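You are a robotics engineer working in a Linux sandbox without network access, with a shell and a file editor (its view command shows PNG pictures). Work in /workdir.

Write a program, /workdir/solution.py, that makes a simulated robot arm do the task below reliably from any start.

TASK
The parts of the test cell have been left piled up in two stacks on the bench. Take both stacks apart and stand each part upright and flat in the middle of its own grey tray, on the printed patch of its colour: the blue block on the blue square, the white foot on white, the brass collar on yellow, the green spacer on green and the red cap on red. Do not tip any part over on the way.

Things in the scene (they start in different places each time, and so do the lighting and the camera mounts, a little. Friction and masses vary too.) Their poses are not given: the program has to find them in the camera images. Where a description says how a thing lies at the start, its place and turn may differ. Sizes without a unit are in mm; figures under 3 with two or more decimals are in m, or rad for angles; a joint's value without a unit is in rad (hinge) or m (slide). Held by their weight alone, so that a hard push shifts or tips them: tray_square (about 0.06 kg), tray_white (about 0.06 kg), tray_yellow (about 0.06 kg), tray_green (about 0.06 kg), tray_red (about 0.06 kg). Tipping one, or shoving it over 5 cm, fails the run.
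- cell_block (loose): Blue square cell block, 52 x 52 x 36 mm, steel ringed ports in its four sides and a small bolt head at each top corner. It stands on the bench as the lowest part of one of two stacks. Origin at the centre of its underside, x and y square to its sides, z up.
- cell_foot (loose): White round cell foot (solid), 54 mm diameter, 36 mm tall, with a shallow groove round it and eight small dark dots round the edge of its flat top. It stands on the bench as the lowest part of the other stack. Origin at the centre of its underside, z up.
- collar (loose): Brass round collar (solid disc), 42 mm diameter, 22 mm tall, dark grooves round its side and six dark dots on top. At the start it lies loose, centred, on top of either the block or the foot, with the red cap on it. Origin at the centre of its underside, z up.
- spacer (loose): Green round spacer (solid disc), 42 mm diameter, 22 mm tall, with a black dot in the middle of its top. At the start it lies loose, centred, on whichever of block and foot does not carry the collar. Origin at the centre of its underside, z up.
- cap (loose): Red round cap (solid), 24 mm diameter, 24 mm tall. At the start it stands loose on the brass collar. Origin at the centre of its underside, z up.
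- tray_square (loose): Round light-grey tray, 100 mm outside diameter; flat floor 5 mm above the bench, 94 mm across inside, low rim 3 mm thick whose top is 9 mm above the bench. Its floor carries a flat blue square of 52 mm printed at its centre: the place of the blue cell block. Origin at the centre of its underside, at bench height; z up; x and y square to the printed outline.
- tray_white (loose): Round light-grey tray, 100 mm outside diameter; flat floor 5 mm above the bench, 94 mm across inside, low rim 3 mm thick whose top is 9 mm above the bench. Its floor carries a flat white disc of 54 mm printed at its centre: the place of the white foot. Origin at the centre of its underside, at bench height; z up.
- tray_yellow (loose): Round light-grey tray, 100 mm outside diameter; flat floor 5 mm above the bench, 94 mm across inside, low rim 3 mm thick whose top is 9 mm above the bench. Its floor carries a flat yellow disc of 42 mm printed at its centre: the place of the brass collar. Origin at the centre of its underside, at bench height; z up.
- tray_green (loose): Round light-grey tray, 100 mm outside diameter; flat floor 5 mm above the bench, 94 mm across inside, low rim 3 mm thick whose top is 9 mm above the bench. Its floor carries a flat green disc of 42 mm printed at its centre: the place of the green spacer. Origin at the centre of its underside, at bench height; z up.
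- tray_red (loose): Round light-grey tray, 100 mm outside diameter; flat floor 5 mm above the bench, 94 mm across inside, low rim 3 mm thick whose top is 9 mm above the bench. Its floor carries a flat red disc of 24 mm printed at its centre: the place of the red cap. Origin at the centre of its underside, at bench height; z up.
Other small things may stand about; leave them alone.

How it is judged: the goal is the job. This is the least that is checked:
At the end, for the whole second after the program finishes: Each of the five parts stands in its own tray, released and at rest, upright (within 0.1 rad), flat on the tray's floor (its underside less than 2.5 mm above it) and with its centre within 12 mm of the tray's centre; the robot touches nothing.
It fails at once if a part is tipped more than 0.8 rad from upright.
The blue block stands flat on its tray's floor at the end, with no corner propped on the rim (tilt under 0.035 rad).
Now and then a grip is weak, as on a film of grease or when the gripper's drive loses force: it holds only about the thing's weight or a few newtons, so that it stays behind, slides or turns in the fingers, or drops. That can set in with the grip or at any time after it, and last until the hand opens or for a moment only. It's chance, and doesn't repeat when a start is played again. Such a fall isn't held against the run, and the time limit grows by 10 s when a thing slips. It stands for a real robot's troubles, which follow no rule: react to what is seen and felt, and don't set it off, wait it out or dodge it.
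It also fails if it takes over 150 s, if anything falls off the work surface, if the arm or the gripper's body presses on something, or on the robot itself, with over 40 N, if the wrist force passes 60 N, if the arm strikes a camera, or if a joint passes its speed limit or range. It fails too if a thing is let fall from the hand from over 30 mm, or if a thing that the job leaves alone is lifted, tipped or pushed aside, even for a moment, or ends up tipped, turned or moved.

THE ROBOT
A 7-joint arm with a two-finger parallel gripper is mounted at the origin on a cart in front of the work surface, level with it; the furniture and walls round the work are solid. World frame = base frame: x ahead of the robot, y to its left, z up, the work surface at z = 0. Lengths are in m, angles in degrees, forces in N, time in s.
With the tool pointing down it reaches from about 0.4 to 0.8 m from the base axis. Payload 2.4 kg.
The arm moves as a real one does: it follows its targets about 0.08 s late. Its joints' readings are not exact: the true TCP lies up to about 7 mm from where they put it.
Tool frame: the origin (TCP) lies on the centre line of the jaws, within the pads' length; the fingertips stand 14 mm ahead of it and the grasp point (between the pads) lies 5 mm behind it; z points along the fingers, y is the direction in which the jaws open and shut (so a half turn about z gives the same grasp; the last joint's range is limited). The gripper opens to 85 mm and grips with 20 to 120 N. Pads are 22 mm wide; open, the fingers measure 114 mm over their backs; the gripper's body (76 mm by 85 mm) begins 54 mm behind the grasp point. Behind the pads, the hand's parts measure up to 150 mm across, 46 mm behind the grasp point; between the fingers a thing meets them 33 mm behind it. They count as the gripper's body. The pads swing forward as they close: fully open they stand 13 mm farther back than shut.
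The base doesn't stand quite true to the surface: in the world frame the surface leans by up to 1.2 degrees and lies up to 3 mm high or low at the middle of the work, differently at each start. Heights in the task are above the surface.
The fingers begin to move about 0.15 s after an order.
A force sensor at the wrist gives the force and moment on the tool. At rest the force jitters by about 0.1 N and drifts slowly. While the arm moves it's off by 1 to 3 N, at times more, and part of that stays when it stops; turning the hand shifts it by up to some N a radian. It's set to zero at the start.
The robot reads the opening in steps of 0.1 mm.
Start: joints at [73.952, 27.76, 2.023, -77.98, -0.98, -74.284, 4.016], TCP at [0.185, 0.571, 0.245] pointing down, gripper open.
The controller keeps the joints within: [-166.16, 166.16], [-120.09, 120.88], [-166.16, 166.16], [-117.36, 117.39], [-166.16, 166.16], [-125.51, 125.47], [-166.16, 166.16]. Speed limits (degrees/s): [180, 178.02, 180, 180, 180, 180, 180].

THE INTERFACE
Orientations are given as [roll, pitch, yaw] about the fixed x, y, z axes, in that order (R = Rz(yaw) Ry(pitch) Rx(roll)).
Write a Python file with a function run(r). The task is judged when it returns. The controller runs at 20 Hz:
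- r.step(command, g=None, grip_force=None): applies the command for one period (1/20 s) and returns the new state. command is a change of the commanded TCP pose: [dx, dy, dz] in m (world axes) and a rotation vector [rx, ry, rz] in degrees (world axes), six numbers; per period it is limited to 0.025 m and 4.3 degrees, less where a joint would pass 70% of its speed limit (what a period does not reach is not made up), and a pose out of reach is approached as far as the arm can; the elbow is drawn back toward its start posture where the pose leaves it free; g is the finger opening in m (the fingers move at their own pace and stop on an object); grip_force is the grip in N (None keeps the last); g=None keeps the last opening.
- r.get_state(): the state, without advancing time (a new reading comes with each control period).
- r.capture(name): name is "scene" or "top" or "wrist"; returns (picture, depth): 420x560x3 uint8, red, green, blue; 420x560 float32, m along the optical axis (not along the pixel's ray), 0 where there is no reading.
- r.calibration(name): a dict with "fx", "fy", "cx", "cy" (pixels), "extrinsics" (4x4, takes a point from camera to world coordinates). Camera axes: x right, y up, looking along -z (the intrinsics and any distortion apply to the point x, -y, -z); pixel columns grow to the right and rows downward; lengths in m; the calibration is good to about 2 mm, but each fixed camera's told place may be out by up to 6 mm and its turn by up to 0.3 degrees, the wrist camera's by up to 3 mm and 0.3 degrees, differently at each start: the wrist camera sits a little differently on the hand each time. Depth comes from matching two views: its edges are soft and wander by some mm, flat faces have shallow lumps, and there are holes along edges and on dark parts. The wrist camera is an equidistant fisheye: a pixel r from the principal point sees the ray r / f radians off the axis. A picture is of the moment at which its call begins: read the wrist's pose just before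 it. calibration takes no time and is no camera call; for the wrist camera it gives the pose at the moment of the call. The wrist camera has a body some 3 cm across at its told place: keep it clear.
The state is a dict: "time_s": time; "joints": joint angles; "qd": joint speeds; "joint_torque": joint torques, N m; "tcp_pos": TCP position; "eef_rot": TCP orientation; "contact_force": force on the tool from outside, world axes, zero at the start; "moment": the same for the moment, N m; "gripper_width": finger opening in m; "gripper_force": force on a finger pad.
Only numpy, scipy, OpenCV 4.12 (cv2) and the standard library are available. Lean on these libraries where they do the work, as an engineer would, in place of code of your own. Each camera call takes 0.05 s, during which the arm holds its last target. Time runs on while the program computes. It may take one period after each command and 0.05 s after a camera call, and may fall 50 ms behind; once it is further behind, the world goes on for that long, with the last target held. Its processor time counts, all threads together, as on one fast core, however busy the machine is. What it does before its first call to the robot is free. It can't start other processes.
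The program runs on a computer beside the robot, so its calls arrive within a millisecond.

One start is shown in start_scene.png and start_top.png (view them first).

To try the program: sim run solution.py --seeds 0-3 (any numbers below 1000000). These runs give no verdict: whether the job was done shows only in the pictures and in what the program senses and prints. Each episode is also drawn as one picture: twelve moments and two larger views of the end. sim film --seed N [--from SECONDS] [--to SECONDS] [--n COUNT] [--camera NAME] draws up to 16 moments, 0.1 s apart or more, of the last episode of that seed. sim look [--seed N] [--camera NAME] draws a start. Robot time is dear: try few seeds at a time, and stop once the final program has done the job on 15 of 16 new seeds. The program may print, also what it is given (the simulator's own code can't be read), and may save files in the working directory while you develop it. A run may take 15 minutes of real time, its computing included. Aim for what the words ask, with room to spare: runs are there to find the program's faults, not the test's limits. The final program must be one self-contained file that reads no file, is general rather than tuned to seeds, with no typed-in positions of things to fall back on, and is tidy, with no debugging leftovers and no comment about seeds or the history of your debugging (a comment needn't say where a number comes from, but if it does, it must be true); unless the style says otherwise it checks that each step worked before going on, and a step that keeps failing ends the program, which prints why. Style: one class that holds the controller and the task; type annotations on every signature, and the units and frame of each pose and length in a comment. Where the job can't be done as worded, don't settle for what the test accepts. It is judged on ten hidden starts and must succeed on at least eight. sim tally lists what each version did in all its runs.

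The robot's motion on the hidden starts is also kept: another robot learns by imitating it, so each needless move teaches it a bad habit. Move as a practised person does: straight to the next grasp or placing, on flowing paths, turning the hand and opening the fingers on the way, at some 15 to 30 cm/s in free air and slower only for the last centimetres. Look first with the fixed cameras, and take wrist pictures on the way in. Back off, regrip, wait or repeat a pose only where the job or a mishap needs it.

View /workdir/start_scene.png

View /workdir/start_top.png

```bash
cd /workdir; ls -la; sim --help; sim run --help; python3 -V; nproc
```

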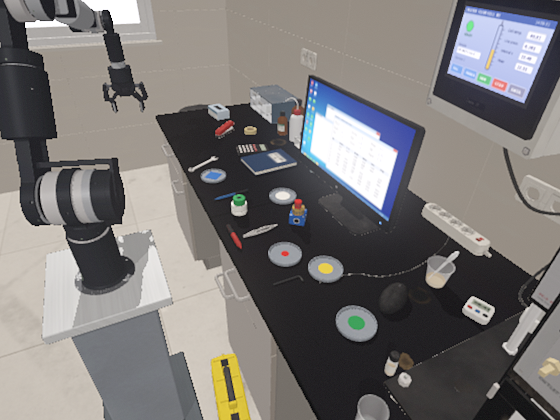

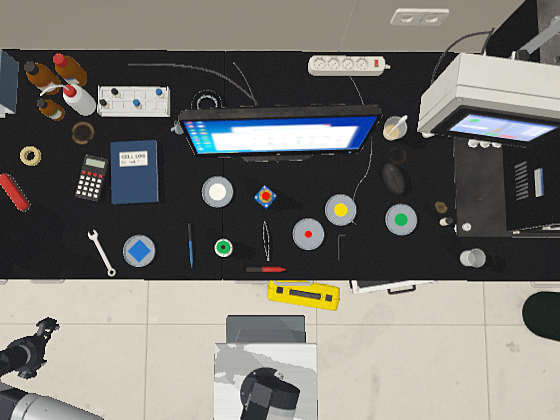

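```text
total 712
drwxr-xr-x  3 agent agent   4096 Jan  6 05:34 .
drwxr-xr-x 23 root  root    4096 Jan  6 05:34 ..
drwxr-xr-x  2 agent agent   4096 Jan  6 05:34 pics
-rw-r--r--  1 agent agent 336953 Jan  1  1970 start_scene.png
-rw-r--r--  1 agent agent 372817 Jan  1  1970 start_top.png
usage: sim [-h] {run,look,film,tally} ...

positional arguments:
  {run,look,film,tally}

options:
  -h, --help            show this help message and exit
usage: sim run [-h] [--seeds SEEDS] [--film] program

positional arguments:
  program

options:
  -h, --help     show this help message and exit
  --seeds SEEDS
  --film
Python 3.13.15
4
```

```bash
cd /workdir; mkdir -p dev; cat > dev/cap.py <<'E'
import numpy as np, pickle, time, os
def run(r):
    d={'state':r.get_state()}
    for n in ('top','scene','wrist'):
        d[n]=[r.capture(n) for _ in range(3)]; d[n+'_cal']=r.calibration(n)
    i=0
    while os.path.exists(f'/workdir/dev/cap{i}.pkl'): i+=1
    pickle.dump(d,open(f'/workdir/dev/cap{i}.pkl','wb'))
    print(i)
    if i==0:
        print(d['state']); 
        for n in ('top','scene','wrist'): print(n,d[n+'_cal'])
E
time sim run dev/cap.py --seeds 0-7; ls pics dev; sim look --help; sim film --help
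```

```text
seed 0: ran (1.75 s)
  peaks (forces smoothed over 0.04 s; joint_speed as a share of its limit): {'wrist_N': 0.02, 'joint_speed': 0.0}
  printed:
    0
    {'time_s': 0.0, 'joints': array([ 73.95183941,  27.81876811,   2.02690914, -77.98261244,
            -0.97449342, -74.28400544,   4.01660962]), 'qd': array([-0.13657516, -0.06278877, -0.11221464, -0.00403622,  0.05775033,
            0.18145498,  0.00819601]), 'joint_torque': array([-9.83235018e-02, -3.53614170e+01, -1.64379852e+00,  1.65692251e+01,
           -6.37307124e-01, -1.34757401e-02,  2.80889467e-02]), 'tcp_pos': array([0.18510585, 0.57066246, 0.2446156 ]), 'eef_rot': array([-1.79996755e+02,  6.87725424e-02,  7.20280710e+01]), 'contact_force': array([0., 0., 0.]), 'moment': array([-0.00405777, -0.00262471, -0.00610352]), 'gripper_force': 0.0, 'gripper_width': 0.085384}
    top {'fx': 492.3552148337162, 'fy': 492.3552148337162, 'cx': 269.57455407165446, 'cy': 212.24988620428405, 'extrinsics': array([[ 0.00266192,  0.99485908, -0.10123399,  0.40565577],
           [-0.99995148,  0.00168795, -0.0097054 , -0.01260483],
           [-0.00948463,  0.10125492,  0.9948153 ,  1.579287  ],
           [ 0.        ,  0.        ,  0.        ,  1.        ]])}
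    scene {'fx': 364.06719299716804, 'fy': 364.06719299716804, 'cx': 278.93311843293463, 'cy': 212.98128513287475, 'extrinsics': array([[ 0.87985142,  0.29095505, -0.37577473,  0.1039021 ],
           [-0.47410451,  0.48252447, -0.73647474, -0.86875092],
           [-0.03296054,  0.82614484,  0.56249294,  0.71154   ],
           [ 0.        ,  0.        ,  0.        ,  1.        ]])}
    wrist {'fx': 325.19226210127806, 'fy': 325.19226210127806, 'cx': 279.5740288937166, 'cy': 204.76800743480194, 'extrinsics': array([[ 9.50985184e-01,  2.96977402e-01,  8.62067398e-02,
             2.18101765e-01],
           [-3.09235800e-01,  9.13853118e-01,  2.63145773e-01,
             6.32840168e-01],
           [-6.31949940e-04, -2.76905942e-01,  9.60896821e-01,
             3.72336227e-01],
           [ 0.00000000e+00,  0.00000000e+00,  0.00000000e+00,
             1.00000000e+00]])}
seed 1: ran (1.75 s)
  peaks (forces smoothed over 0.04 s; joint_speed as a share of its limit): {'wrist_N': 0.02, 'joint_speed': 0.0}
  printed:
    2
seed 2: ran (1.75 s)
  peaks (forces smoothed over 0.04 s; joint_speed as a share of its limit): {'wrist_N': 0.02, 'joint_speed': 0.0}
  printed:
    3
seed 3: ran (1.75 s)
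  peaks (forces smoothed over 0.04 s; joint_speed as a share of its limit): {'wrist_N': 0.03, 'joint_speed': 0.0}
  printed:
    1
seed 4: ran (1.75 s)
  peaks (forces smoothed over 0.04 s; joint_speed as a share of its limit): {'wrist_N': 0.02, 'joint_speed': 0.0}
  printed:
    4
seed 5: ran (1.75 s)
  peaks (forces smoothed over 0.04 s; joint_speed as a share of its limit): {'wrist_N': 0.02, 'joint_speed': 0.0}
  printed:
    5
seed 6: ran (1.75 s)
  peaks (forces smoothed over 0.04 s; joint_speed as a share of its limit): {'wrist_N': 0.02, 'joint_speed': 0.0}
  printed:
    6
seed 7: ran (1.75 s)
  peaks (forces smoothed over 0.04 s; joint_speed as a share of its limit): {'wrist_N': 0.02, 'joint_speed': 0.0}
  printed:
    7
8 run
dev:
cap.py
cap0.pkl
cap1.pkl
cap2.pkl
cap3.pkl
cap4.pkl
cap5.pkl
cap6.pkl
cap7.pkl

pics:
usage: sim look [-h] [--seed SEED] [--camera CAMERA]

options:
  -h, --help       show this help message and exit
  --seed SEED
  --camera CAMERA
usage: sim film [-h] [--seed SEED] [--from START] [--to STOP] [--n N]
                [--camera CAMERA]

options:
  -h, --help       show this help message and exit
  --seed SEED
  --from START
  --to STOP
  --n N
  --camera CAMERA

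real	0m26.341s
user	0m0.030s
sys	0m0.005s
```

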